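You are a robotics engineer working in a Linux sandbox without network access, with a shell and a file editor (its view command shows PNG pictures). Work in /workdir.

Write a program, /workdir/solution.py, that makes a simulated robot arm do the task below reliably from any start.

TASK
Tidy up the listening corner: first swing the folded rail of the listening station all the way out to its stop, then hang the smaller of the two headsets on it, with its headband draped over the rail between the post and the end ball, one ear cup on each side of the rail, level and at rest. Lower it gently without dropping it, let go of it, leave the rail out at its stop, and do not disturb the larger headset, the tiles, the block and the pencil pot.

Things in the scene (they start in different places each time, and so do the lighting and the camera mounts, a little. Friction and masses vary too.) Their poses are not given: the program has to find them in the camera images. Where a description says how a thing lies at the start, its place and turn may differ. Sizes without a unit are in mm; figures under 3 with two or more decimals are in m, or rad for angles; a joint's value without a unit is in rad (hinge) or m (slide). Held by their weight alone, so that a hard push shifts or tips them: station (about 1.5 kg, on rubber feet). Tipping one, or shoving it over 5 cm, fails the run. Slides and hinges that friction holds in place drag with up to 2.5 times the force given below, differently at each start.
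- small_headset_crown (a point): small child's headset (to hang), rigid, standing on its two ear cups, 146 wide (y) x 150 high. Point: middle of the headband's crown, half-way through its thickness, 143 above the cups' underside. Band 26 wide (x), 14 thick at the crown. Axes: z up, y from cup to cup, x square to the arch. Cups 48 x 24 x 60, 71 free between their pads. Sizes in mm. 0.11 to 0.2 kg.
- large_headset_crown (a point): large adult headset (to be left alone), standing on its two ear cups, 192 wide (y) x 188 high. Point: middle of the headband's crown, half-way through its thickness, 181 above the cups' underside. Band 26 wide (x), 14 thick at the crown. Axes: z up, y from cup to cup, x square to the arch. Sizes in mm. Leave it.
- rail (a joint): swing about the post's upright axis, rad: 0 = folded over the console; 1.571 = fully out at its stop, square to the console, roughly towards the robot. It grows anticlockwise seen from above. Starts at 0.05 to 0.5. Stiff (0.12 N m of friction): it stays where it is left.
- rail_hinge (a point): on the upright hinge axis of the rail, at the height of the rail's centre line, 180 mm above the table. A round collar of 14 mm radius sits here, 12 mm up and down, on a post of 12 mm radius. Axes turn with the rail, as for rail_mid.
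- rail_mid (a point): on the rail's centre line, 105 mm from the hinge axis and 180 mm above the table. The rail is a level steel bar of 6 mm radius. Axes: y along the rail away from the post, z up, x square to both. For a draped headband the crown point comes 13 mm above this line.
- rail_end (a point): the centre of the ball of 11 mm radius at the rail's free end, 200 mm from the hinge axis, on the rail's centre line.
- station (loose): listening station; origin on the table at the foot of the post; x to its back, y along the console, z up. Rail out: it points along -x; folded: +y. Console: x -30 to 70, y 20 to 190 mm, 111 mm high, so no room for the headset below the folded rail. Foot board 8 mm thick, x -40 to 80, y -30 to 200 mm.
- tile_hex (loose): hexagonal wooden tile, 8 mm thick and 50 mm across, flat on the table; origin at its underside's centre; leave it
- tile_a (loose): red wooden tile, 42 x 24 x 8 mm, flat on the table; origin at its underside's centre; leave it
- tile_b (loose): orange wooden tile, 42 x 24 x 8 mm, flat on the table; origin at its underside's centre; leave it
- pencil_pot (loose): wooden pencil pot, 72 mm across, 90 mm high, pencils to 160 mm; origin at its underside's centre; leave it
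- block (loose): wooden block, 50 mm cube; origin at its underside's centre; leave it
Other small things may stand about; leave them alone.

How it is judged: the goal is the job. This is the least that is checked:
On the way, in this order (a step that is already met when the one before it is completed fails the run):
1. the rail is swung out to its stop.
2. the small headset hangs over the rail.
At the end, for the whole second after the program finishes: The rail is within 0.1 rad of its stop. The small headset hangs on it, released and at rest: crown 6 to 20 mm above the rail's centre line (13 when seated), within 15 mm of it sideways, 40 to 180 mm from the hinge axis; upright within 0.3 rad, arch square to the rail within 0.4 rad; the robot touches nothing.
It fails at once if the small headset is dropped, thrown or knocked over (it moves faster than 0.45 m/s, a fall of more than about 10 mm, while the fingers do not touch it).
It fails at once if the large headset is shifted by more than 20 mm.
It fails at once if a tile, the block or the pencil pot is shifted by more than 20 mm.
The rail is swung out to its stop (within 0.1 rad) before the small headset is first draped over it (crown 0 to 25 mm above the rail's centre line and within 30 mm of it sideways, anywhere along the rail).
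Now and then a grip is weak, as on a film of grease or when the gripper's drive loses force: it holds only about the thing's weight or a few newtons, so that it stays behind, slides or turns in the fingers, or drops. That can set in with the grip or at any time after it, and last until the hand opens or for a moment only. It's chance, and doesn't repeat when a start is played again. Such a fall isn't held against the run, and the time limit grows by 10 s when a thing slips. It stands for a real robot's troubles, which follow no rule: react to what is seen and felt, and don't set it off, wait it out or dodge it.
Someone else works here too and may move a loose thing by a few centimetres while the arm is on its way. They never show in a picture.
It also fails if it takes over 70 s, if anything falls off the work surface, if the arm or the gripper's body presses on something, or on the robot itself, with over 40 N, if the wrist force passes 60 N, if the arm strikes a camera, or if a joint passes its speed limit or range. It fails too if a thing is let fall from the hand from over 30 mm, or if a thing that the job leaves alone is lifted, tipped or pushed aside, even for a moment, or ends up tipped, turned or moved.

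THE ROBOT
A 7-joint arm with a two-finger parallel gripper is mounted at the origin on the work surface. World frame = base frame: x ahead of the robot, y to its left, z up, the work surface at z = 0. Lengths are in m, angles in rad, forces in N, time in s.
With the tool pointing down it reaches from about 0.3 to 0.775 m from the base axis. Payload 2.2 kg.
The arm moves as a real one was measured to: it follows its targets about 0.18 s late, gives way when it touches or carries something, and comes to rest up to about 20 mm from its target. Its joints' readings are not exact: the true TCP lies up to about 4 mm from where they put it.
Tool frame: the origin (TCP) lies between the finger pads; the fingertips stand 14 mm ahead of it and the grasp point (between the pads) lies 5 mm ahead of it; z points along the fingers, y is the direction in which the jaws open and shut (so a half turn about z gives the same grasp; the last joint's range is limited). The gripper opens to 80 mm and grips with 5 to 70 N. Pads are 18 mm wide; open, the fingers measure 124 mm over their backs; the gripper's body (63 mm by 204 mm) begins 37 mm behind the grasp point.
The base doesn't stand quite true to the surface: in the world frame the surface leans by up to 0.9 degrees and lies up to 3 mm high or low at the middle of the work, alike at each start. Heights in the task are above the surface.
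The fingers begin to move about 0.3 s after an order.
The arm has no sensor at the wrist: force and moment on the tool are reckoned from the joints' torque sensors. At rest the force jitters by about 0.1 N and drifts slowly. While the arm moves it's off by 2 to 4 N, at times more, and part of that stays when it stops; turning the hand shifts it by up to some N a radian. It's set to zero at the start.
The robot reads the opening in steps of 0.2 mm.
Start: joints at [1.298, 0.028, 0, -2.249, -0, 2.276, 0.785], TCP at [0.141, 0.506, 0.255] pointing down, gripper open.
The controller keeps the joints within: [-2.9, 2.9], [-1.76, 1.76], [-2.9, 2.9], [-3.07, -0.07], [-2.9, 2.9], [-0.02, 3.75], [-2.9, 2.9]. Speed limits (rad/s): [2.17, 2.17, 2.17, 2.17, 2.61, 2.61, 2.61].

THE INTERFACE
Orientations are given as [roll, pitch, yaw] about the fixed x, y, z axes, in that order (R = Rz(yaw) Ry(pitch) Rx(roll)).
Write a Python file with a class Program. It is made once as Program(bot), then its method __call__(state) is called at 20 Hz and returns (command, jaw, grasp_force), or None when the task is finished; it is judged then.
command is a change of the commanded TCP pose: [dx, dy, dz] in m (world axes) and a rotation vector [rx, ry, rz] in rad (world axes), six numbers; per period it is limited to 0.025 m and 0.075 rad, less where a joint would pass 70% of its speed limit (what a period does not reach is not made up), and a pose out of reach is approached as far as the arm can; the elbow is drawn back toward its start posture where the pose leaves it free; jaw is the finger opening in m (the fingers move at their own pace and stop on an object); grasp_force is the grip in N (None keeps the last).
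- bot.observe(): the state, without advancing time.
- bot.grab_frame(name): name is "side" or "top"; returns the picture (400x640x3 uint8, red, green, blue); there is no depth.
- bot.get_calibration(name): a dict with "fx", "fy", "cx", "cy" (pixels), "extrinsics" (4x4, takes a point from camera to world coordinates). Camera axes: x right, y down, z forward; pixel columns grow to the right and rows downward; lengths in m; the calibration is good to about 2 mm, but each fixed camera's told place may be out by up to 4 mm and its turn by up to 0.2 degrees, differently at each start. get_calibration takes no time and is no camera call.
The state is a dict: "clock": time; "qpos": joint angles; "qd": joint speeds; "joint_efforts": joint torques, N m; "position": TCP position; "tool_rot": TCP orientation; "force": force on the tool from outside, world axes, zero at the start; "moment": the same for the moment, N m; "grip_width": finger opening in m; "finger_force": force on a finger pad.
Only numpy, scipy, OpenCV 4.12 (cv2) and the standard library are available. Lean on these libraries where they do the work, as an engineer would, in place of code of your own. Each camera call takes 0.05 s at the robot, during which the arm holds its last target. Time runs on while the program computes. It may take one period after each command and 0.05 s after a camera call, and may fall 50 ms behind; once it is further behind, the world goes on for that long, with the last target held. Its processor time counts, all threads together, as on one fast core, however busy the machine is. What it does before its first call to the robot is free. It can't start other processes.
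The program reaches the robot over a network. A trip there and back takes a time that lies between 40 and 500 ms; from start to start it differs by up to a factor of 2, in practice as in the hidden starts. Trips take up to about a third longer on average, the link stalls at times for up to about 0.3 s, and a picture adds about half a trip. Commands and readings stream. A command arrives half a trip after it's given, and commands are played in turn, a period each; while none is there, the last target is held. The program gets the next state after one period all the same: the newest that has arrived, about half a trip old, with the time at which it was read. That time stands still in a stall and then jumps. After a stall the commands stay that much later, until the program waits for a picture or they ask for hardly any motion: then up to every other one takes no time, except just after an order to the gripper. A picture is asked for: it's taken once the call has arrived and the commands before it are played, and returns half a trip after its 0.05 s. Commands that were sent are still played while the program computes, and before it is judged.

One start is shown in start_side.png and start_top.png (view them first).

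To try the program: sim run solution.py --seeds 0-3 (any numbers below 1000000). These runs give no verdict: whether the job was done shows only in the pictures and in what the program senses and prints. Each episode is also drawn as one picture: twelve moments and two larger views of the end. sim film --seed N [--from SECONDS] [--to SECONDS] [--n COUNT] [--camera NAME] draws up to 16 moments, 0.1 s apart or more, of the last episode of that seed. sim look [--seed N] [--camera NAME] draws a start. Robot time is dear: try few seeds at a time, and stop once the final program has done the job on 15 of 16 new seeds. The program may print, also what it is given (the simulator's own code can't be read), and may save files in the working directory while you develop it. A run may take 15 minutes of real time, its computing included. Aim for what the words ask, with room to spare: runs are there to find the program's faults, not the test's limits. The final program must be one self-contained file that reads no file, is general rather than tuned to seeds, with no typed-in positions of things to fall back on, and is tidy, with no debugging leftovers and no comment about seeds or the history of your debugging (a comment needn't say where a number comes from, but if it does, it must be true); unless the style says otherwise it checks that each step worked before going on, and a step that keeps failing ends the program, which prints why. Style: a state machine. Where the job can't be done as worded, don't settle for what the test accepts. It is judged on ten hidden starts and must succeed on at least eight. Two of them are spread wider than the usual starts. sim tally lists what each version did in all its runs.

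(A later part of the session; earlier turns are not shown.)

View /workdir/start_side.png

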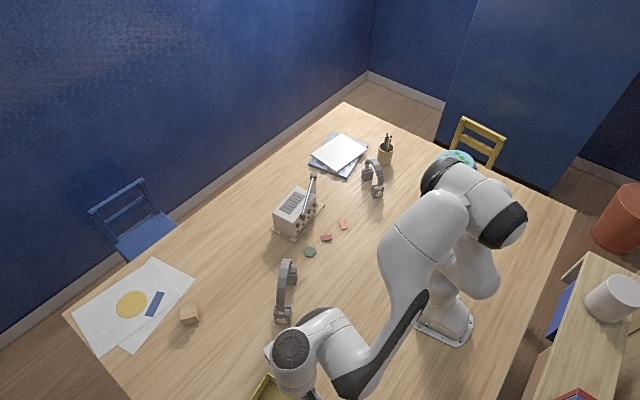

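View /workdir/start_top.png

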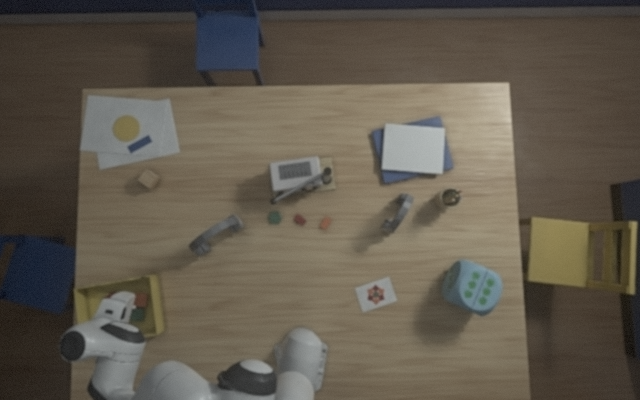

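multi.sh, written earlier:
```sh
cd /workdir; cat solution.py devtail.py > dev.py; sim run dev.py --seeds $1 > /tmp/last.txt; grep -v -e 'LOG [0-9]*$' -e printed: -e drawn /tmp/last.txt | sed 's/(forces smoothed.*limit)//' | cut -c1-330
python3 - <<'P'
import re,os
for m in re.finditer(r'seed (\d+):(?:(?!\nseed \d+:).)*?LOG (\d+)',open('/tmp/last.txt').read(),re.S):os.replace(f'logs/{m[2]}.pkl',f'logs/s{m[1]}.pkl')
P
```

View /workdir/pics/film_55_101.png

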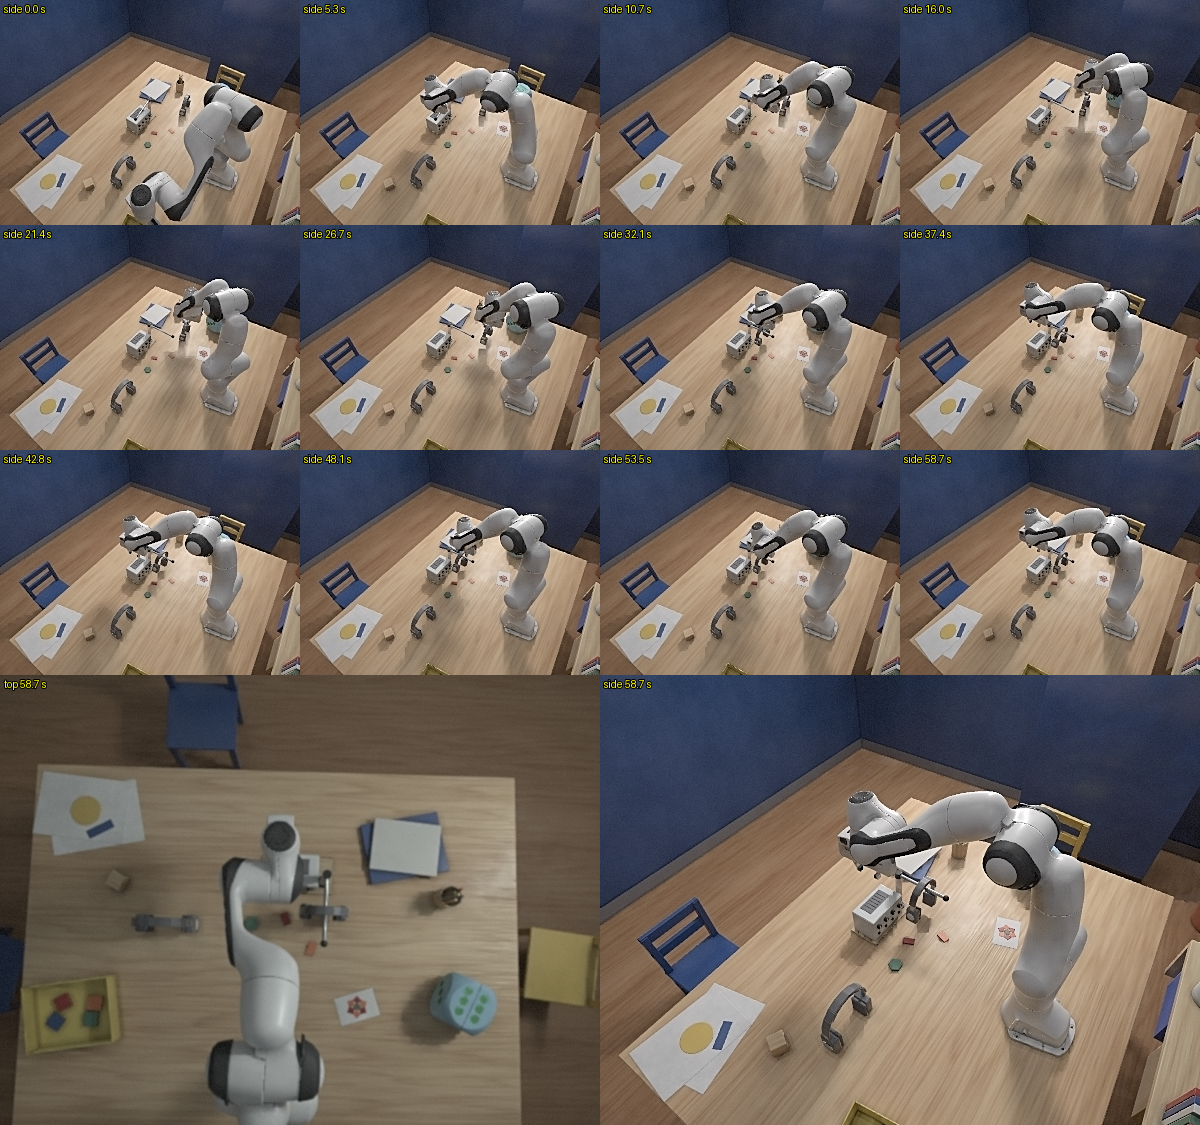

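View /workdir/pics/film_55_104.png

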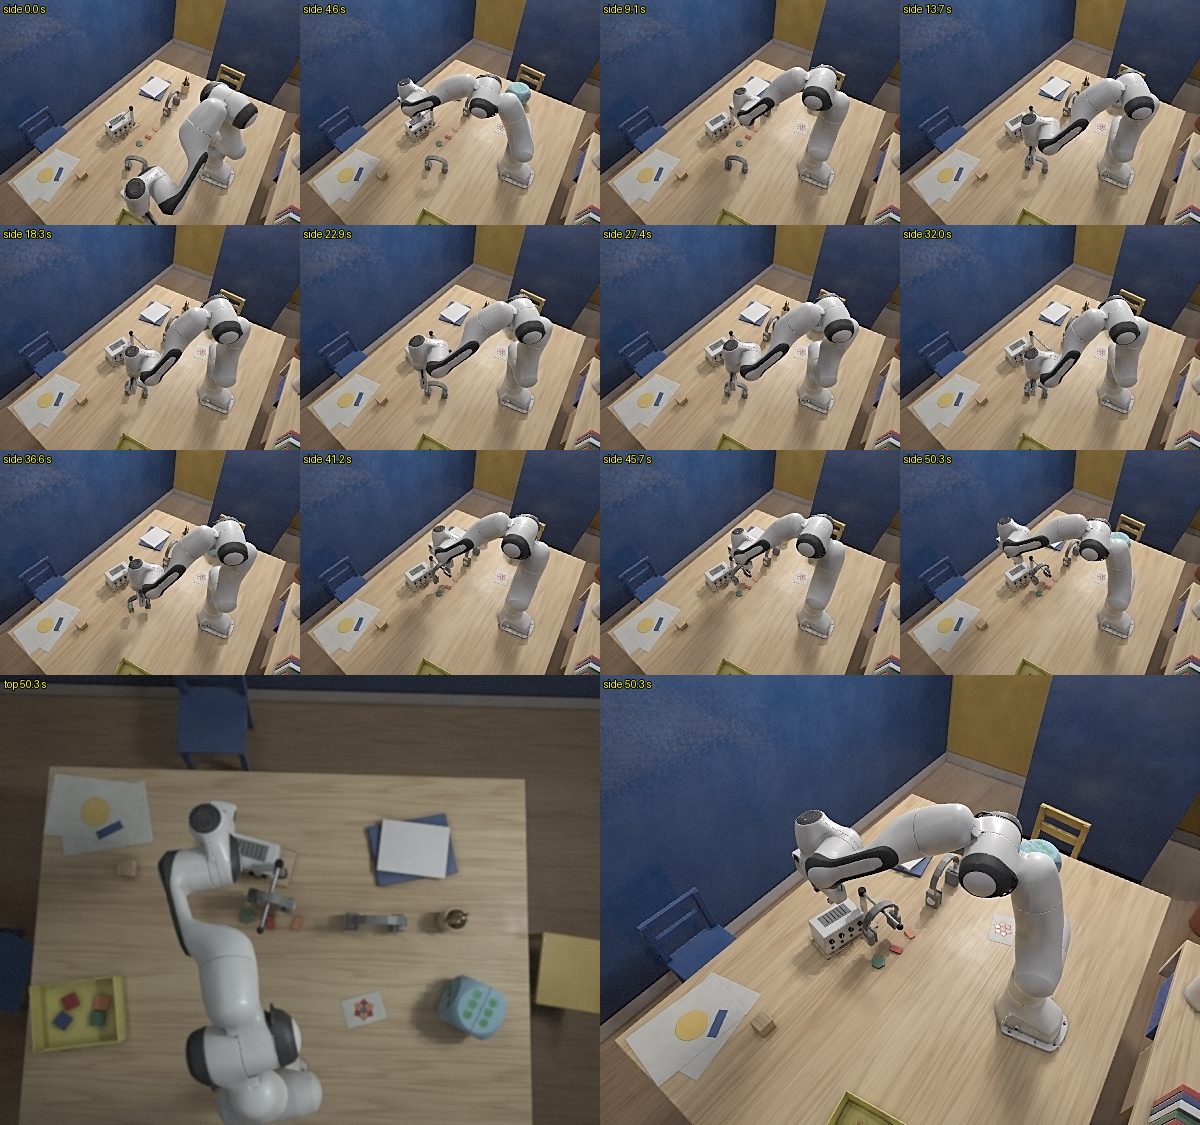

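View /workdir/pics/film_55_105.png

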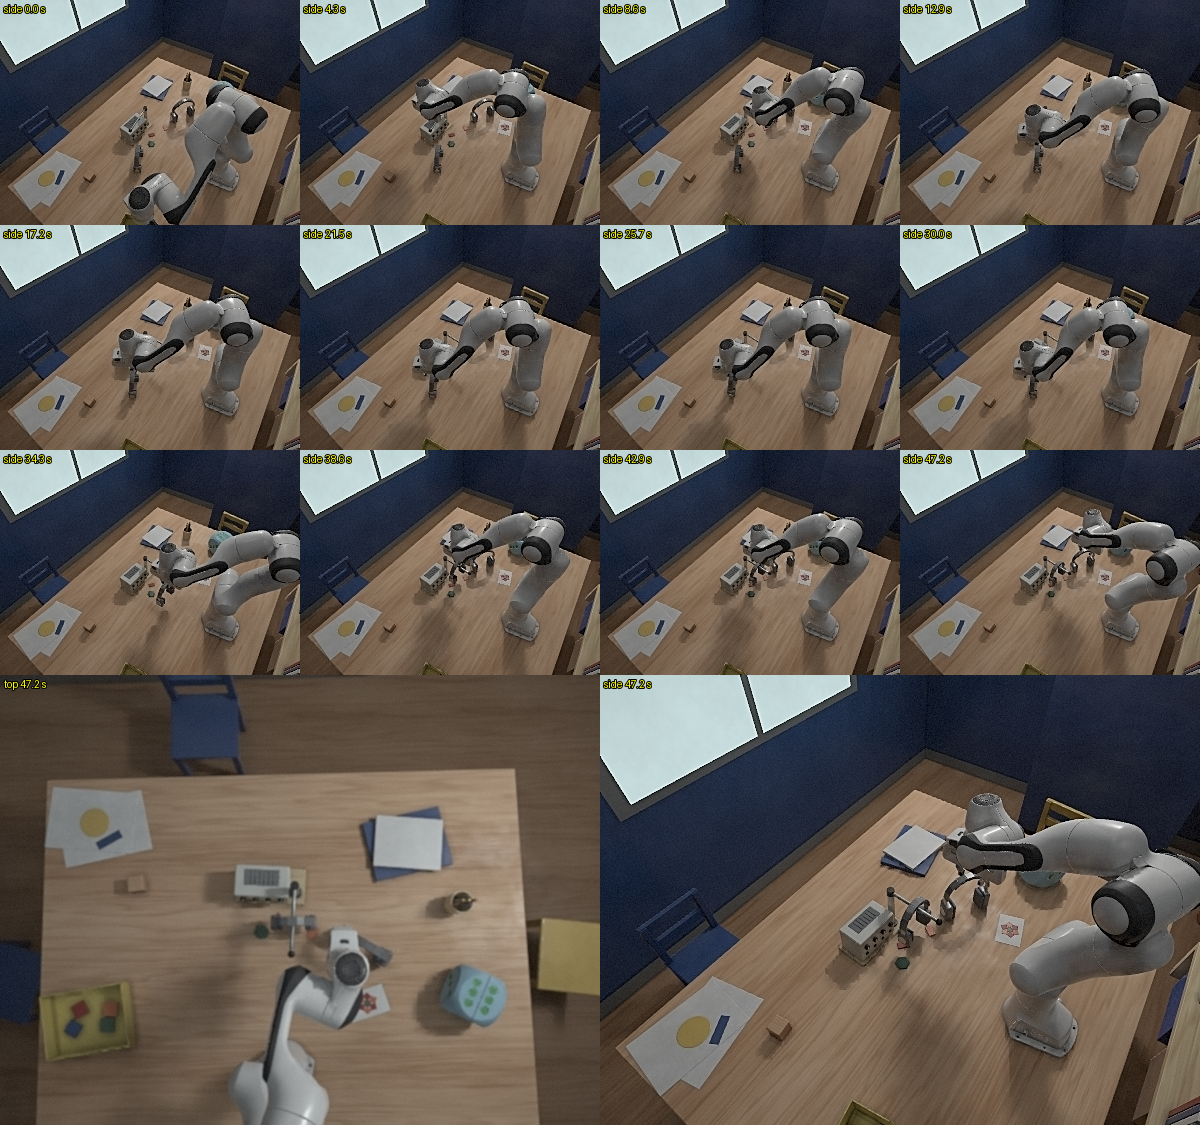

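```bash
cd /workdir; cat devtail.py; cat bias.py; cat ov.py; bash multi.sh 101 2>&1 | tail -40
```

```text

import pickle
np.set_printoptions(precision=4,suppress=True,linewidth=170)
_P=Program
class _Bot:
    def __init__(s,b):s.b=b;s.fr=[];s.cur={}
    def grab_frame(s,n):
        s.cur[n]=s.b.grab_frame(n);s.cur[n+'_cal']=s.b.get_calibration(n);return s.cur[n]
    def get_calibration(s,n):return s.b.get_calibration(n)
    def observe(s):
        st=s.b.observe();s.fr.append(dict(s.cur,state=st,name=s.p.name,pre=None if s.p.grip is None else (s.p.grip.crown,s.p.grip.rot)));return st
class Program(_P):
    def __init__(s,bot):
        s.b=_Bot(bot);s.b.p=s;super().__init__(s.b);s.log=[];s.marks=[];s.name=''
        for n in dir(_P):
            f=getattr(_P,n)
            if callable(f) and n in STATES: setattr(s,n,s.wrap(n,f))
    def wrap(s,n,f):
        def g():
            s.name=n;s.marks.append((s.arm.clock,n));s.t0=s.arm.clock
            return (yield from f(s))
        g.__name__=n;return g
    def hook(s,r):return r
    def __call__(s,st):
        try:r=super().__call__(st)
        except Exception:
            import traceback;print(traceback.format_exc());r=None
        if s.b.fr:
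            sc=s.scene;f=s.b.fr[-1]
            if 'res' not in f and sc.small is not None:
                f['res']=dict(station=astuple(sc.station),small=(sc.small.crown,sc.small.rot),large=(sc.large.crown,sc.large.rot),shifts=sc.shifts,grip=None if s.grip is None else s.grip.crown,grot=None if s.grip is None else s.grip.rot,tz=s.table_z)
        s.log.append(dict(st,ref=s.arm.pos,trim=s.arm.trim.copy(),name=s.name))
        if r is not None:r=s.hook(r)
        if r is None or len(s.log)%100==0:
            n='%06d'%(int(s.b.fr[0]['top'].sum())%1000000)
            pickle.dump((s.log,s.marks,s.b.fr),open(f'logs/{n}.pkl','wb'))
            if r is None:print('END',(s.scene.station.rail_offsets(s.scene.small.crown)*1e3).round(1),rotation_between(s.scene.station.rail_axes(),s.scene.small.rot).round(2),'swing %.3f'%s.scene.station.swing,'minff %.0f'%min([l['finger_force'] for l in s.log if l['name'] in('carry','line_up','thread','lower')]+[99]))
            if r is None:print('LOG',n,' '.join('%s@%.1f'%(b[:7],a) for a,b in s.marks),'tz %.1f'%(s.table_z*1e3))
            elif len(s.log)==100:print('LOG',n)
        return r
STATES='survey approach_rail swing_rail inspect touch_crown grasp carry line_up thread lower release verify back_off recover stand_up take_again take_by_shoulder take_by_cup'.split()
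import sys
from off import *
from scipy.spatial.transform import Rotation as Ro
np.set_printoptions(precision=1,suppress=True,floatmode='fixed')
def scene(f):
    r=f['res'];sc=S.Scene(Bot(f));sc.shifts=r['shifts'];sc.look();sc.station=S.Station(*r['station']);sc.large=S.Headset(S.LARGE,*r['large']);return sc
for s in sys.argv[1:]:
  L,M,fr=pickle.load(open(f'logs/s{s}.pkl','rb'));fr=[f for f in fr if 'res' in f]
  for k,f in enumerate(fr):
    if f['name']!='line_up':continue
    ver=[g for g in fr[k:] if g['name']=='verify']
    if not ver:continue
    sv=scene(ver[0]);full=sv.views;tr=[]
    for vs in(full,full[:1],full[1:]):
        sv.views=vs;sv.station=S.refine_station(vs,sv.station);tr.append(sv.station.rail_offsets(sv.hanging_near(.105).crown)[1]*1e3)
    rel=[l for l in L if l['name']=='release' and l['clock']>f['state']['clock']][5]
    sc=scene(f);R=Ro.from_euler('xyz',f['state']['tool_rot']).as_matrix();p=f['state']['position'];tz=f['res']['tz']*S.UP
    h=S.Headset(S.SMALL,*f['pre']).carried_to(p-tz,R);R2=Ro.from_euler('xyz',rel['tool_rot']).as_matrix()
    def pred(g,st):return st.rail_offsets(g.seen_from(p-tz,R).carried_to(rel['position']-tz,R2).crown)[1]*1e3
    v=sc.views_of_headset();st=sc.station;sts=S.refine_station(sc.views[1:],st)
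    o=[pred(h,st),pred(S.refine_headset(v,h,S.IN_HAND),st),pred(S.refine_headset(v[1:],h,S.IN_HAND),sts),pred(S.refine_headset(v,h,(.005,.012,0,0,0,0)),st),pred(S.refine_headset(v,h,(.005,.012,.004,0,.03,0)),st),pred(S.refine_headset(v,h,(.002,.004,0,0,.01,0)),st)]
    print(s,'truth both/top/side',np.array(tr),'err kin,cur,side,xy,zfree,tight',np.array(o)-tr[0],[round(float(S.Match(x,h.shape()).seen),2) for x in v],'seat z %.1f'%((rel['position'][2]-tz[2]-f['pre'][0][2]-.193)*1e3),'tz %.1f'%(tz[2]*1e3),f['res']['shifts']['top']*1e3)
import sys,pickle,numpy as np,cv2,solution as S
from off import Bot
from scipy.spatial.transform import Rotation as Ro
def tile(f,cam,held):
    sc=S.Scene(Bot(f));r=f['res'];sc.shifts=r['shifts'];sc.look();v=sc.views[cam]
    st=S.Station(*r['station']);h=S.Headset(S.SMALL,*r['small'])
    if r['grip'] is not None:
        R=Ro.from_euler('xyz',f['state']['tool_rot']).as_matrix();h=S.Headset(S.SMALL,f['state']['position']+R@r['grip']-r['tz']*S.UP,R@r["grot"])
    c=v.project(st.rail_point(.08,.5)-.06*S.UP if f['name']=='approach_rail' else h.crown-.05*S.UP).astype(int);w=np.r_[c-40,c+40]
    im=cv2.resize(S.crop(f[v.name],w),None,fx=4,fy=4,interpolation=cv2.INTER_CUBIC)[...,::-1].astype(float);im=np.clip(im*130/im.mean(),0,255).astype(np.uint8)
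    for sh,col in((st.shape(),(0,255,255)),(h.shape(),(0,255,0))):
        l=v.draw(sh,w)>0;e=(l!=np.roll(l,1,0))|(l!=np.roll(l,1,1));im[e]=im[e]*.3+np.array(col)*.7
    return cv2.putText(im,'%s %.1f'%(f['name'],f['state']['clock']),(3,14),0,.5,(0,0,255),2)
rows=[]
for s in sys.argv[2:]:
    L,M,fr=pickle.load(open(f'logs/s{s}.pkl','rb'));fr=[f for f in fr if 'res' in f]
    if sys.argv[1]=='all':
        o=[tile(f,c,0) for f in fr[1:] if f['name'] not in('approach_rail','verify') or f is fr[-1] for c in(0,1)];o+=[o[0]*0]*(-len(o)%6);rows+=[np.hstack(o[i:i+6]) for i in range(0,len(o),6)]
    else:
        last=lambda n:([f for f in fr if f['name']==n] or fr)[-1]
        rows.append(np.hstack([tile(last(n),c,0) for n,c in(('approach_rail',1),('inspect',1),('touch_crown',1),('line_up',1),('verify',0),('verify',1))]))
cv2.imwrite('/tmp/a.png',np.vstack(rows))
seed 101: ran (59.93 s, 2.73 s of it while the program computed)
  peaks : {'wrist_N': 4.5, 'joint_speed': 0.46}
    15.1 s, touch_crown: the small headset has been moved.
    40.5 s, verify: the headset is still swaying.
    43.0 s, verify: the headset does not hang level in the middle of the rail.
    58.2 s: done. The rail is at 1.57 rad; the headset hangs 107 mm from the hinge, 5 mm off centre, tilted 0.05 rad.
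    END [106.8  -4.7  18.4] [ 0.05 -0.    0.01] swing 1.567 minff 49
    LOG 657853 survey@0.0 approac@0.0 swing_r@5.7 inspect@10.6 touch_c@13.0 inspect@15.1 touch_c@16.5 grasp@20.5 carry@24.3 line_up@27.4 thread@28.1 lower@31.3 release@33.1 verify@34.7 verify@40.5 take_ag@43.0 grasp@45.7 carry@48.9 thread@50.0 lower@51.6 release@54.0 verify@55.6 tz -3.1
1 run
```

```bash
cd /workdir; python3 bias.py 101; python3 ov.py all 101; python3 - <<'EOF'
import pickle,numpy as np,solution as S
np.set_printoptions(precision=1,suppress=True)
L,M,fr=pickle.load(open('logs/s101.pkl','rb'))
for f in fr:
    if 'res' not in f: continue
    r=f['res'];st=S.Station(*r['station'])
    print(f['name'],'%.1f'%f['state']['clock'],r['small'][0]*1e3,'yaw %.2f'%S.heading(r['small'][1][:,0]),st.rail_offsets(r['small'][0])*1e3,np.array(r['station'])*1e3,None if r['grip'] is None else r['grip']*1e3, np.array(f['state']['position'])*1e3)
print(r['shifts'])
EOF
```

View /tmp/a.png

```text
101 truth both/top/side [ -7.7  -8.5 -11.5] err kin,cur,side,xy,zfree,tight [ 8.3 18.1 21.9 17.6 15.4 11.3] [0.07, 0.79] seat z 7.2 tz -3.1 [0.8 0.7 0.0]
survey 0.3 [ 385.1 -360.   143. ] yaw 0.20 [-169.3 -229.5  -37. ] [ 583.  -154.6  -30.4  199.2] None [141.3 505.1 252.1]
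approach_rail 4.4 [ 385.1 -360.   143. ] yaw 0.20 [-168.4 -230.   -37. ] [ 583.  -154.8  -33.5  204.9] None [592.8  -1.3 238. ]
inspect 13.6 [ 382.5 -354.3  143. ] yaw 0.20 [ 197.  -203.3  -37. ] [ 583.4 -154.8  -22.6 1574. ] None [ 386.  -345.3  240. ]
touch_crown 15.4 [ 379.4 -344.8  143. ] yaw 0.20 [ 200.3 -193.9  -37. ] [ 583.4 -154.8  -22.6 1574. ] None [ 382.9 -354.6  176.3]
inspect 16.8 [ 377.4 -338.6  143. ] yaw 0.20 [ 202.  -188.1  -37. ] [ 583.3 -154.8  -23.5 1573. ] None [ 384.9 -349.   234.4]
touch_crown 18.6 [ 377.4 -338.6  143. ] yaw 0.20 [ 202.  -188.1  -37. ] [ 583.3 -154.8  -23.5 1573. ] None [ 373.3 -335.1  180.5]
line_up 28.1 [ 377.4 -338.6  143. ] yaw 0.20 [ 202.6 -187.5  -37. ] [ 583.4 -154.8  -22.7 1575. ] [0.4 0.  8.9] [ 326.6 -152.7  190.3]
verify 36.7 [ 479.4 -152.4  200.2] yaw -0.02 [103.9   1.   20.2] [ 583.4 -154.8  -21.9 1578.4] None [ 305.5 -151.   293.1]
verify 37.3 [ 479.4 -152.4  200.2] yaw -0.02 [103.9   1.   20.2] [ 583.4 -154.8  -21.9 1578.4] None [ 305.  -151.2  292.7]
verify 37.9 [ 479.4 -152.4  200.2] yaw -0.02 [103.9   1.   20.2] [ 583.4 -154.8  -21.9 1578.4] None [ 303.7 -152.7  292.1]
verify 38.3 [ 479.4 -152.4  200.2] yaw -0.02 [103.9   1.   20.2] [ 583.4 -154.8  -21.9 1578.4] None [ 303.5 -152.9  292. ]
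verify 38.9 [ 479.4 -152.4  200.2] yaw -0.02 [103.9   1.   20.2] [ 583.4 -154.8  -21.9 1578.4] None [ 302.6 -153.9  291.9]
verify 39.3 [ 479.4 -152.4  200.2] yaw -0.02 [103.9   1.   20.2] [ 583.4 -154.8  -21.9 1578.4] None [ 302.1 -154.   292.1]
verify 39.9 [ 479.4 -152.4  200.2] yaw -0.02 [103.9   1.   20.2] [ 583.4 -154.8  -21.9 1578.4] None [ 301.1 -154.4  292.6]
verify 40.3 [ 479.4 -152.4  200.2] yaw -0.02 [103.9   1.   20.2] [ 583.4 -154.8  -21.9 1578.4] None [ 300.7 -154.3  292.8]
verify 40.8 [ 479.4 -152.4  200.2] yaw -0.02 [103.9   1.   20.2] [ 583.4 -154.8  -21.9 1578.4] None [ 300.1 -154.4  293.1]
verify 42.1 [ 479.4 -152.4  200.2] yaw -0.02 [104.    0.6  20.2] [ 583.4 -154.8  -21.6 1574.4] None [ 291.9 -150.2  242.5]
verify 42.8 [ 479.4 -152.4  200.2] yaw -0.02 [104.    0.6  20.2] [ 583.4 -154.8  -21.6 1574.4] None [ 292.1 -150.3  242.6]
verify 43.3 [ 478.7 -171.2  193. ] yaw -0.07 [104.4 -18.3  13. ] [ 583.4 -154.8  -21.6 1574.4] None [ 292.8 -150.7  241.5]
verify 57.4 [ 476.7 -152.8  196. ] yaw -0.02 [106.8   0.3  16. ] [ 583.4 -155.7  -21.1 1567.3] None [602.6 -25.8 297. ]
verify 58.0 [ 476.7 -152.8  196. ] yaw -0.02 [106.8   0.3  16. ] [ 583.4 -155.7  -21.1 1567.3] None [602.6 -25.9 296.8]
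verify 58.5 [ 476.6 -157.8  198.4] yaw -0.02 [106.8  -4.7  18.4] [ 583.4 -155.7  -21.1 1567.3] None [603.3 -25.8 295.8]
{'top': array([0., 0., 0.]), 'side': array([-0., -0., -0.])}
```

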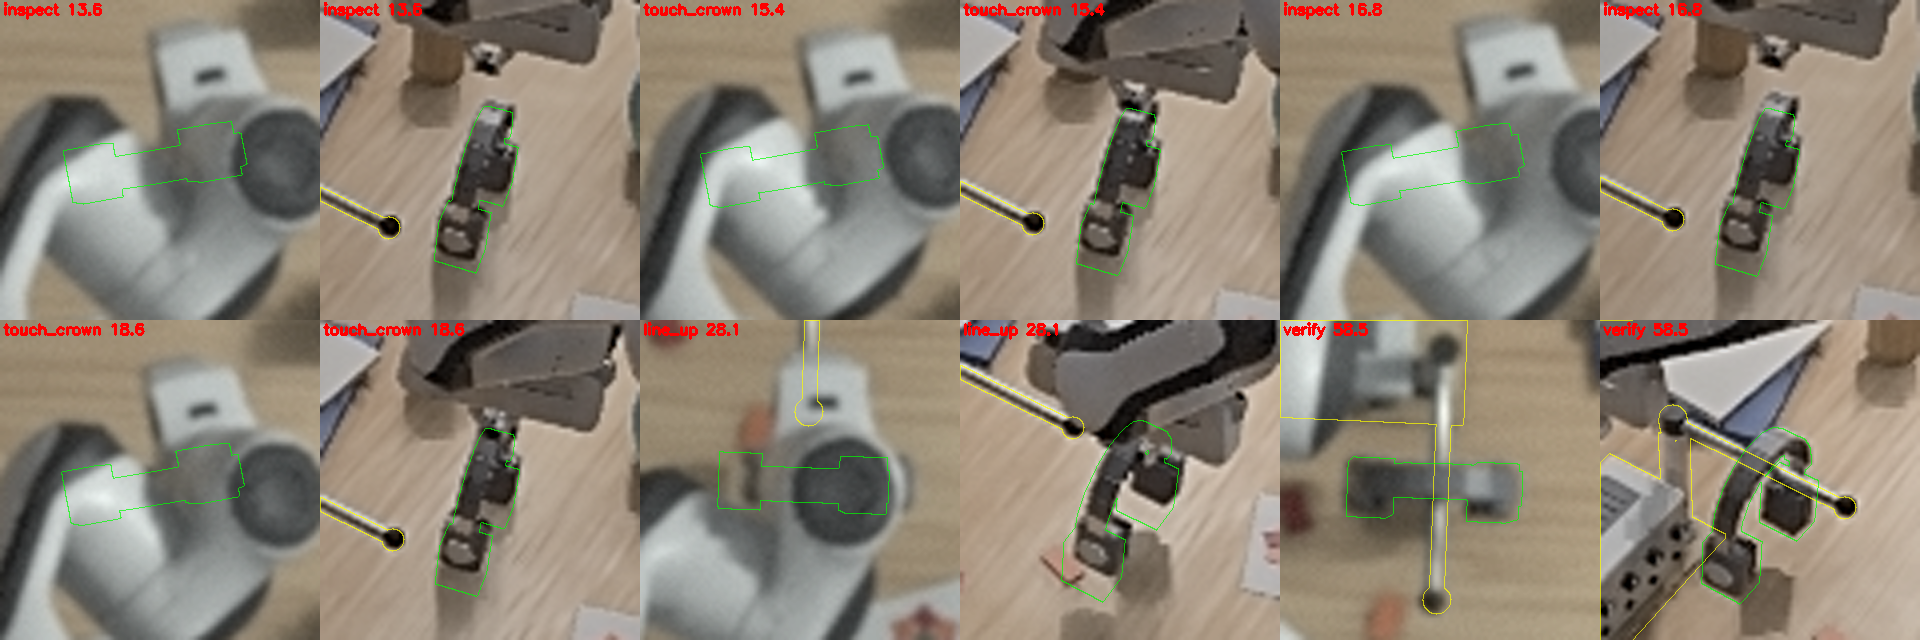

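```bash
cd /workdir; cat off.py; ls -lt logs/s*.pkl | awk '{print $NF}' | tr '\n' ' '; cat > mv.py <<'EOF'
import sys,glob,re
from off import *
np.set_printoptions(precision=1,suppress=True,floatmode='fixed')
def scene(f):
    r=f['res'];sc=S.Scene(Bot(f));sc.shifts=r['shifts'];sc.look();sc.station=S.Station(*r['station']);sc.large=S.Headset(S.LARGE,*r['large']);return sc
for p in sorted(glob.glob('logs/s*.pkl'),key=lambda p:int(re.findall(r'\d+',p)[0])):
  try:
    L,M,fr=pickle.load(open(p,'rb'));fr=[f for f in fr if 'res' in f]
    h=S.Headset(S.SMALL,*fr[0]['res']['small'])
  except Exception as e: continue
  for f in fr[1:]:
    if f['name'] in('line_up','recover','carry'):break
    if f['name'] not in('inspect','touch_crown'):continue
    sc=scene(f);v=sc.views_of_headset();n=sc.standing_again(h,v)
    if n is None:print(p,f['name'],'none');continue
    print(p[5:-4],f['name'][:5],(n.crown-h.crown)@h.rot*1e3,'d %.1f'%(np.linalg.norm(n.crown-h.crown)*1e3),'q %.2f -> %.2f  gain %.2f'%(S.quality(v,h.shape()),S.quality(v,n.shape()),S.quality(v,n.shape())-S.quality(v,h.shape())),[round(float(S.Match(x,h.shape()).seen),2) for x in v])
EOF
python3 mv.py
```

```text
import pickle,time,sys,numpy as np,cv2
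import solution as S
np.set_printoptions(precision=3,suppress=True,linewidth=160)
class Bot:
    def __init__(s,d):s.d=d
    def grab_frame(s,n):return s.d[n]
    def get_calibration(s,n):return s.d[n+'_cal']
    def observe(s):return s.d['state']
if __name__=='__main__':
  for i in range(12):
    d=pickle.load(open(f'data/s{i}.pkl','rb'));sc=S.Scene(Bot(d));t=time.time();ok=sc.survey();t=time.time()-t
    print(i,ok,round(t,2),np.array(S.astuple(sc.station)),sc.small.crown,sc.large.crown,sc.shifts['top']*1e3,np.array([S.quality(sc.views,o.shape()) for o in(sc.station,sc.small,sc.large)]))
    sc.station.swing=np.pi/2;t=time.time()
    r=S.grasp_orientation(sc.small,sc.station);y=S.heading(r[:,0])%(2*np.pi);y-=2*np.pi*(y>4.5)
    ro=S.carry_route(sc,sc.small.crown+.028*S.UP,y-np.pi/2,sc.station.yaw)
    print('    lean',r[:,2],[np.r_[p,a] for p,a in ro],round(time.time()-t,2))
  L,fr=pickle.load(open('data/exp1.pkl','rb'));o=[]
  for f in fr[1:]:
    sc=S.Scene(Bot(f));sc.look();r=[]
    for v in sc.views:
        im=f[v.name][...,::-1].copy();c,_=cv2.findContours(1-v.usable,cv2.RETR_LIST,cv2.CHAIN_APPROX_NONE);cv2.drawContours(im,c,-1,(0,255,0));r.append(cv2.resize(im[80:,120:540],None,fx=1.6,fy=1.6))
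    o.append(np.hstack(r))
  cv2.imwrite('/tmp/a.png',np.vstack(o))
logs/s101.pkl logs/s29.pkl logs/s33.pkl logs/s57.pkl logs/s53.pkl logs/s22.pkl logs/s37.pkl logs/s45.pkl logs/s47.pkl logs/s28.pkl logs/s17.pkl logs/s21.pkl logs/s1.pkl logs/s5.pkl logs/s4.pkl logs/s11.pkl logs/s10.pkl logs/s3.pkl logs/s6.pkl logs/s7.pkl logs/s9.pkl logs/s8.pkl logs/s2.pkl logs/s0.pkl s0 inspe [ 0.1 -0.0  0.0] d 0.2 q 0.71 -> 0.71  gain -0.00 [0.89, 0.78]
s0 touch [1.9 0.3 0.0] d 1.9 q 0.66 -> 0.67  gain 0.01 [0.22, 0.38]
s1 inspe [-0.0 -0.2  0.0] d 0.2 q 0.54 -> 0.54  gain -0.00 [0.03, 0.96]
s1 touch [1.3 0.6 0.0] d 1.4 q 0.52 -> 0.53  gain 0.00 [0.04, 0.77]
s2 inspe [0.7 0.0 0.0] d 0.7 q 0.48 -> 0.48  gain 0.00 [0.0, 0.9]
s2 touch [-23.7 -12.6   0.0] d 26.8 q 0.22 -> 0.39  gain 0.18 [0.0, 0.72]
s2 inspe [-17.2 -10.9   0.0] d 20.4 q 0.21 -> 0.48  gain 0.27 [0.0, 0.92]
s2 touch [-16.2 -10.9   0.0] d 19.5 q 0.22 -> 0.46  gain 0.24 [0.0, 0.78]
s3 inspe [17.6 17.4  0.0] d 24.8 q 0.23 -> 0.66  gain 0.43 [0.39, 0.96]
s3 inspe [17.6 17.4  0.0] d 24.8 q 0.22 -> 0.66  gain 0.44 [0.39, 0.96]
s3 inspe [17.6 17.2  0.0] d 24.6 q 0.22 -> 0.66  gain 0.44 [0.38, 0.97]
s3 inspe [17.6 17.4  0.0] d 24.7 q 0.23 -> 0.66  gain 0.43 [0.39, 0.97]
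s4 inspe [-0.1  1.3  0.0] d 1.3 q 0.66 -> 0.67  gain 0.01 [0.31, 0.92]
s4 touch [1.0 0.9 0.0] d 1.3 q 0.63 -> 0.63  gain 0.01 [0.19, 0.7]
s5 inspe [-0.1  0.3  0.0] d 0.4 q 0.68 -> 0.68  gain 0.00 [0.23, 0.91]
s5 touch [-0.4 -0.2  0.0] d 0.5 q 0.63 -> 0.63  gain -0.00 [0.11, 0.7]
s6 inspe [0.2 0.0 0.0] d 0.2 q 0.48 -> 0.48  gain 0.00 [0.0, 0.86]
s6 touch [ 1.0 -1.2  0.0] d 1.6 q 0.48 -> 0.48  gain -0.00 [0.0, 0.81]
s7 inspe [0.1 0.4 0.0] d 0.4 q 0.58 -> 0.59  gain 0.00 [0.03, 0.91]
s7 touch [1.1 1.3 0.0] d 1.7 q 0.56 -> 0.57  gain 0.01 [0.01, 0.75]
s8 inspe [-0.1  0.8  0.0] d 0.8 q 0.72 -> 0.73  gain 0.00 [0.49, 0.91]
s8 touch [14.3  8.8  0.0] d 16.8 q 0.33 -> 0.73  gain 0.40 [0.46, 0.7]
s8 inspe [14.6  8.0  0.0] d 16.7 q 0.29 -> 0.74  gain 0.44 [0.54, 0.8]
s8 touch [14.3  8.3  0.0] d 16.6 q 0.29 -> 0.74  gain 0.45 [0.5, 0.58]
s9 inspe [1.5 0.3 0.0] d 1.5 q 0.61 -> 0.61  gain 0.01 [0.09, 0.94]
s9 touch [-13.1  17.0   0.0] d 21.4 q 0.12 -> 0.61  gain 0.49 [0.03, 0.82]
s9 inspe [-12.3  17.8   0.0] d 21.6 q 0.15 -> 0.61  gain 0.46 [0.19, 0.97]
s9 touch [-12.1  17.7   0.0] d 21.4 q 0.17 -> 0.62  gain 0.45 [0.27, 0.8]
s10 inspe [-0.0 -0.2  0.0] d 0.2 q 0.74 -> 0.74  gain 0.00 [0.47, 0.99]
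s10 touch [-0.2  0.1  0.0] d 0.3 q 0.75 -> 0.75  gain 0.00 [0.39, 0.82]
s11 inspe [ 0.2 -0.9  0.0] d 0.9 q 0.68 -> 0.68  gain 0.00 [0.23, 0.74]
s11 touch [-1.2 -0.0  0.0] d 1.2 q 0.68 -> 0.69  gain 0.00 [0.11, 0.53]
s17 inspe [-0.3  0.4  0.0] d 0.5 q 0.45 -> 0.45  gain 0.00 [0.0, 1.0]
s17 touch [1.5 4.6 0.0] d 4.9 q 0.45 -> 0.45  gain 0.00 [0.0, 0.94]
s21 inspe [-0.3 -0.6  0.0] d 0.7 q 0.70 -> 0.70  gain 0.00 [0.4, 0.96]
s21 touch [-0.1 -0.2  0.0] d 0.2 q 0.66 -> 0.66  gain 0.00 [0.35, 0.81]
s22 inspe [ 1.3 -0.7  0.0] d 1.5 q 0.61 -> 0.61  gain 0.00 [0.0, 0.99]
s22 touch [ 2.2 -1.2  0.0] d 2.5 q 0.60 -> 0.61  gain 0.01 [0.0, 0.8]
s28 inspe [ 0.1 -0.7  0.0] d 0.7 q 0.65 -> 0.65  gain 0.00 [0.51, 0.73]
s28 touch [-0.3 -0.7  0.0] d 0.8 q 0.65 -> 0.66  gain 0.01 [0.41, 0.54]
s29 inspe [ 0.1 -0.1  0.0] d 0.1 q 0.72 -> 0.72  gain 0.00 [0.41, 0.66]
s29 touch [0.2 0.1 0.0] d 0.2 q 0.68 -> 0.68  gain 0.00 [0.21, 0.55]
s33 inspe [-0.2 -0.0  0.0] d 0.2 q 0.71 -> 0.71  gain -0.00 [0.44, 0.95]
s33 touch [ 12.6 -14.0   0.0] d 18.8 q 0.23 -> 0.71  gain 0.48 [0.38, 0.76]
s33 inspe [ 11.8 -14.9   0.0] d 19.0 q 0.23 -> 0.72  gain 0.49 [0.36, 0.99]
s33 touch [ 12.0 -14.2   0.0] d 18.5 q 0.26 -> 0.70  gain 0.43 [0.31, 0.78]
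s37 inspe [ 0.3 -0.9  0.0] d 0.9 q 0.71 -> 0.71  gain 0.00 [0.56, 0.73]
s37 touch [ 0.3 -1.4  0.0] d 1.4 q 0.68 -> 0.69  gain 0.01 [0.48, 0.53]
s45 inspe [-0.2  0.0  0.0] d 0.2 q 0.71 -> 0.70  gain -0.00 [0.37, 0.89]
s45 touch [-0.5 -0.3  0.0] d 0.6 q 0.70 -> 0.70  gain 0.00 [0.31, 0.72]
s47 inspe [-0.1  0.1  0.0] d 0.1 q 0.48 -> 0.48  gain -0.00 [0.0, 1.0]
s47 touch [-1.2  6.1  0.0] d 6.3 q 0.50 -> 0.50  gain 0.01 [0.0, 0.94]
s53 inspe [-0.0  1.1  0.0] d 1.1 q 0.68 -> 0.69  gain 0.01 [0.58, 0.86]
s53 touch [-0.8  2.1  0.0] d 2.3 q 0.64 -> 0.64  gain 0.01 [0.51, 0.57]
s57 inspe [-0.2  0.2  0.0] d 0.3 q 0.44 -> 0.44  gain -0.00 [0.0, 1.0]
s57 touch [0.2 1.9 0.0] d 1.9 q 0.44 -> 0.45  gain 0.01 [0.0, 0.96]
s101 inspe [-1.5  6.1  0.0] d 6.3 q 0.55 -> 0.57  gain 0.01 [0.0, 1.0]
s101 touch [-2.2 11.5  0.0] d 11.7 q 0.61 -> 0.63  gain 0.02 [0.0, 0.92]
s101 inspe [-1.5  5.9  0.0] d 6.1 q 0.55 -> 0.57  gain 0.01 [0.0, 1.0]
s101 touch [-2.8 13.6  0.0] d 13.9 q 0.58 -> 0.62  gain 0.04 [0.0, 0.86]
```

```bash
cd /workdir; cat > ih.py <<'EOF'
import sys,glob,re
from off import *
from scipy.spatial.transform import Rotation as Ro
np.set_printoptions(precision=1,suppress=True,floatmode='fixed')
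def scene(f):
    r=f['res'];sc=S.Scene(Bot(f));sc.shifts=r['shifts'];sc.look();sc.station=S.Station(*r['station']);sc.large=S.Headset(S.LARGE,*r['large']);return sc
for p in sorted(glob.glob('logs/s*.pkl'),key=lambda p:int(re.findall(r'\d+',p)[0])):
  L,M,fr=pickle.load(open(p,'rb'));fr=[f for f in fr if 'res' in f]
  for k,f in enumerate(fr):
    if f['name']!='line_up' or f.get('pre') is None:continue
    sc=scene(f);R=Ro.from_euler('xyz',f['state']['tool_rot']).as_matrix();pp=f['state']['position'];tz=f['res']['tz']*S.UP
    h=S.Headset(S.SMALL,*f['pre']).carried_to(pp-tz,R);v=sc.views_of_headset()
    a=S.refine_headset(v,h,S.IN_HAND)
    g=S.likeliest(v,[h.adjusted(np.array([0,y,0,0,0,0])) for y in np.arange(-.024,.025,.008)])
    b=S.refine_headset(v,g,S.IN_HAND)
    d=lambda x:(x.crown-h.crown)@h.rot*1e3
    print(p[5:-4],'q0 %.2f'%S.quality(v,h.shape()),d(a),'%.2f'%S.quality(v,a.shape()),d(g)[1].round(),d(b),'%.2f'%S.quality(v,b.shape()))
    if '101' in p:
        for y in np.arange(-.032,.033,.004):print('   ',round(y*1e3),['%.2f'%S.quality(v,h.adjusted(np.array([x,y,z,0,0,0])).shape()) for x,z in((0,0),(.004,0),(-.004,0),(0,.004),(0,-.004))])
  # a move along the band, seen from the side only
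  if any(p==f'logs/s{n}.pkl' for n in(17,47,57,101,6,1)):
    h=S.Headset(S.SMALL,*fr[0]['res']['small']);f=[f for f in fr if f['name']=='touch_crown'][0];sc=scene(f);v=sc.views_of_headset()
    o=[]
    for y in(-.025,-.016,.016,.025):
        g=h.adjusted(np.array([0,y,0,0,0,0]));n=sc.standing_again(g,v);o.append('%.2f'%(S.quality(v,n.shape())-S.quality(v,g.shape())) if n else None)
    print('      gain of move',o)
EOF
python3 ih.py
python3 - <<'EOF'
import pickle,numpy as np,cv2,ov
EOF
cat > v101.py <<'EOF'
import sys;sys.argv=['x','last','101']
import ov,pickle,numpy as np,cv2,solution as S
from off import Bot
L,M,fr=pickle.load(open('logs/s101.pkl','rb'));fr=[f for f in fr if 'res' in f and f['name']=='verify'][:12]
np.set_printoptions(precision=2,suppress=True)
o=[]
for i,f in enumerate(fr):
    r=f['res'];sc=S.Scene(Bot(f));sc.shifts=r['shifts'];sc.look();sc.station=S.Station(*r['station']);sc.large=S.Headset(S.LARGE,*r['large'])
    h=sc.hanging_near(.104);v=sc.views_of_headset()
    print(f['state']['clock'],sc.station.rail_offsets(h.crown)*1e3,S.rotation_between(sc.station.rail_axes(),h.rot),[round(float(S.Match(x,h.shape()).seen),2) for x in v],round(S.quality(v,h.shape()),2))
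    r['small']=(h.crown,h.rot)
    if i in(0,1,2,8,9,11):o+=[ov.tile(f,0,0),ov.tile(f,1,0)]
cv2.imwrite('/tmp/a.png',np.vstack([np.hstack(o[:6]),np.hstack(o[6:])]))
EOF
python3 v101.py
```

View /tmp/a.png

```text
s1 q0 0.59 [-2.7 -1.3 -0.0] 0.67 0.0 [-2.7 -1.3 -0.0] 0.67
      gain of move ['0.28', '0.23', '0.20', '0.36']
s5 q0 0.55 [-0.2  1.0 -0.1] 0.56 0.0 [-0.2  1.0 -0.1] 0.56
      gain of move [None, '0.21', '0.21', None]
s7 q0 0.64 [ 0.4  0.5 -0.5] 0.65 0.0 [ 0.4  0.5 -0.5] 0.65
s8 q0 0.52 [-2.2 -2.5  0.0] 0.55 -8.0 [-1.6 -4.4 -0.2] 0.56
s9 q0 0.42 [ 1.7 11.0 -0.1] 0.61 16.0 [ 1.6 12.2  0.0] 0.61
s10 q0 0.63 [-1.4  3.7 -0.1] 0.63 0.0 [-1.4  3.7 -0.1] 0.63
s11 q0 0.37 [-0.9 10.2 -0.1] 0.48 8.0 [-1.6 11.2 -0.0] 0.47
s11 q0 0.52 [-0.7  2.1 -0.1] 0.53 0.0 [-0.7  2.1 -0.1] 0.53
s17 q0 0.51 [-5.3  0.5 -0.2] 0.56 0.0 [-5.3  0.5 -0.2] 0.56
      gain of move ['0.21', '0.17', '0.12', '0.19']
s21 q0 0.50 [ 0.0 -1.8  0.4] 0.52 0.0 [ 0.0 -1.8  0.4] 0.52
s22 q0 0.57 [-3.3  1.1 -0.2] 0.57 0.0 [-3.3  1.1 -0.2] 0.57
s28 q0 0.61 [-3.9  1.5 -0.3] 0.65 0.0 [-3.9  1.5 -0.3] 0.65
s29 q0 0.54 [-3.4  5.7  0.1] 0.63 8.0 [-3.6  6.5  0.2] 0.64
s33 q0 0.48 [-1.1 -3.3 -0.1] 0.51 0.0 [-1.1 -3.3 -0.1] 0.51
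s37 q0 0.58 [ 2.6 -1.2 -0.2] 0.66 0.0 [ 2.6 -1.2 -0.2] 0.66
s45 q0 0.60 [ 1.6  3.5 -0.3] 0.65 8.0 [ 1.5  4.6 -0.2] 0.65
s47 q0 0.61 [-1.6  0.7 -0.3] 0.62 0.0 [-1.6  0.7 -0.3] 0.62
      gain of move ['0.24', '0.17', '0.03', '0.09']
s53 q0 0.46 [-2.5  3.1  0.7] 0.51 8.0 [-3.1  4.6  0.6] 0.51
s57 q0 0.51 [2.0 4.4 0.2] 0.54 8.0 [1.9 5.5 0.0] 0.54
      gain of move ['0.14', '0.08', '0.07', '0.09']
s101 q0 0.24 [-6.9  9.8 -0.1] 0.29 -24.0 [  2.5 -27.8   0.1] 0.46
    -32 ['0.40', '0.46', '0.30', '0.39', '0.39']
    -28 ['0.43', '0.45', '0.33', '0.44', '0.40']
    -24 ['0.41', '0.41', '0.33', '0.44', '0.38']
    -20 ['0.39', '0.36', '0.33', '0.41', '0.38']
    -16 ['0.36', '0.31', '0.33', '0.37', '0.35']
    -12 ['0.33', '0.28', '0.33', '0.34', '0.32']
    -8 ['0.30', '0.25', '0.32', '0.30', '0.29']
    -4 ['0.27', '0.22', '0.29', '0.27', '0.27']
    0 ['0.24', '0.19', '0.27', '0.24', '0.25']
    4 ['0.23', '0.18', '0.27', '0.22', '0.24']
    8 ['0.22', '0.16', '0.26', '0.20', '0.22']
    12 ['0.20', '0.15', '0.24', '0.19', '0.19']
    16 ['0.17', '0.15', '0.20', '0.18', '0.16']
    20 ['0.15', '0.14', '0.17', '0.15', '0.15']
    24 ['0.14', '0.15', '0.15', '0.15', '0.14']
    28 ['0.14', '0.15', '0.15', '0.14', '0.15']
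    32 ['0.14', '0.14', '0.15', '0.14', '0.14']
      gain of move ['0.12', '0.10', '0.04', '0.06']
36.6833 [103.35  -7.65  16.03] [ 0.13 -0.01 -0.04] [0.88, 0.77] 0.49
37.3333 [103.15 -10.41  15.56] [ 0.2  -0.01 -0.05] [0.87, 0.77] 0.52
37.9083 [103.18 -11.15  15.62] [ 0.16 -0.01 -0.05] [0.88, 0.77] 0.52
38.3083 [103.46  -6.79  16.55] [ 0.03 -0.01 -0.05] [0.88, 0.77] 0.49
38.875 [103.67  -9.82  15.85] [ 0.12 -0.02 -0.05] [0.89, 0.77] 0.51
39.2917 [103.07 -11.36  15.28] [ 0.14 -0.01 -0.06] [0.89, 0.77] 0.52
39.8583 [103.27  -9.53  15.19] [ 0.09 -0.01 -0.06] [0.89, 0.77] 0.52
40.2833 [103.5  -11.54  16.4 ] [ 0.15 -0.01 -0.05] [0.89, 0.78] 0.52
40.8417 [103.18 -10.53  15.45] [ 0.14 -0.   -0.05] [0.89, 0.78] 0.52
42.1333 [103.27 -10.83  15.64] [ 0.13 -0.   -0.05] [0.89, 0.78] 0.52
42.775 [103.4  -11.3   15.77] [ 0.13 -0.01 -0.05] [0.89, 0.78] 0.52
43.3417 [103.5  -10.98  15.81] [ 0.13 -0.01 -0.05] [0.89, 0.78] 0.52
Traceback (most recent call last):
  File "<stdin>", line 1, in <module>
  File "/workdir/ov.py", line 22, in <module>
    cv2.imwrite('/tmp/a.png',np.vstack(rows))
                             ~~~~~~~~~^^^^^^
ValueError: need at least one array to concatenate
```

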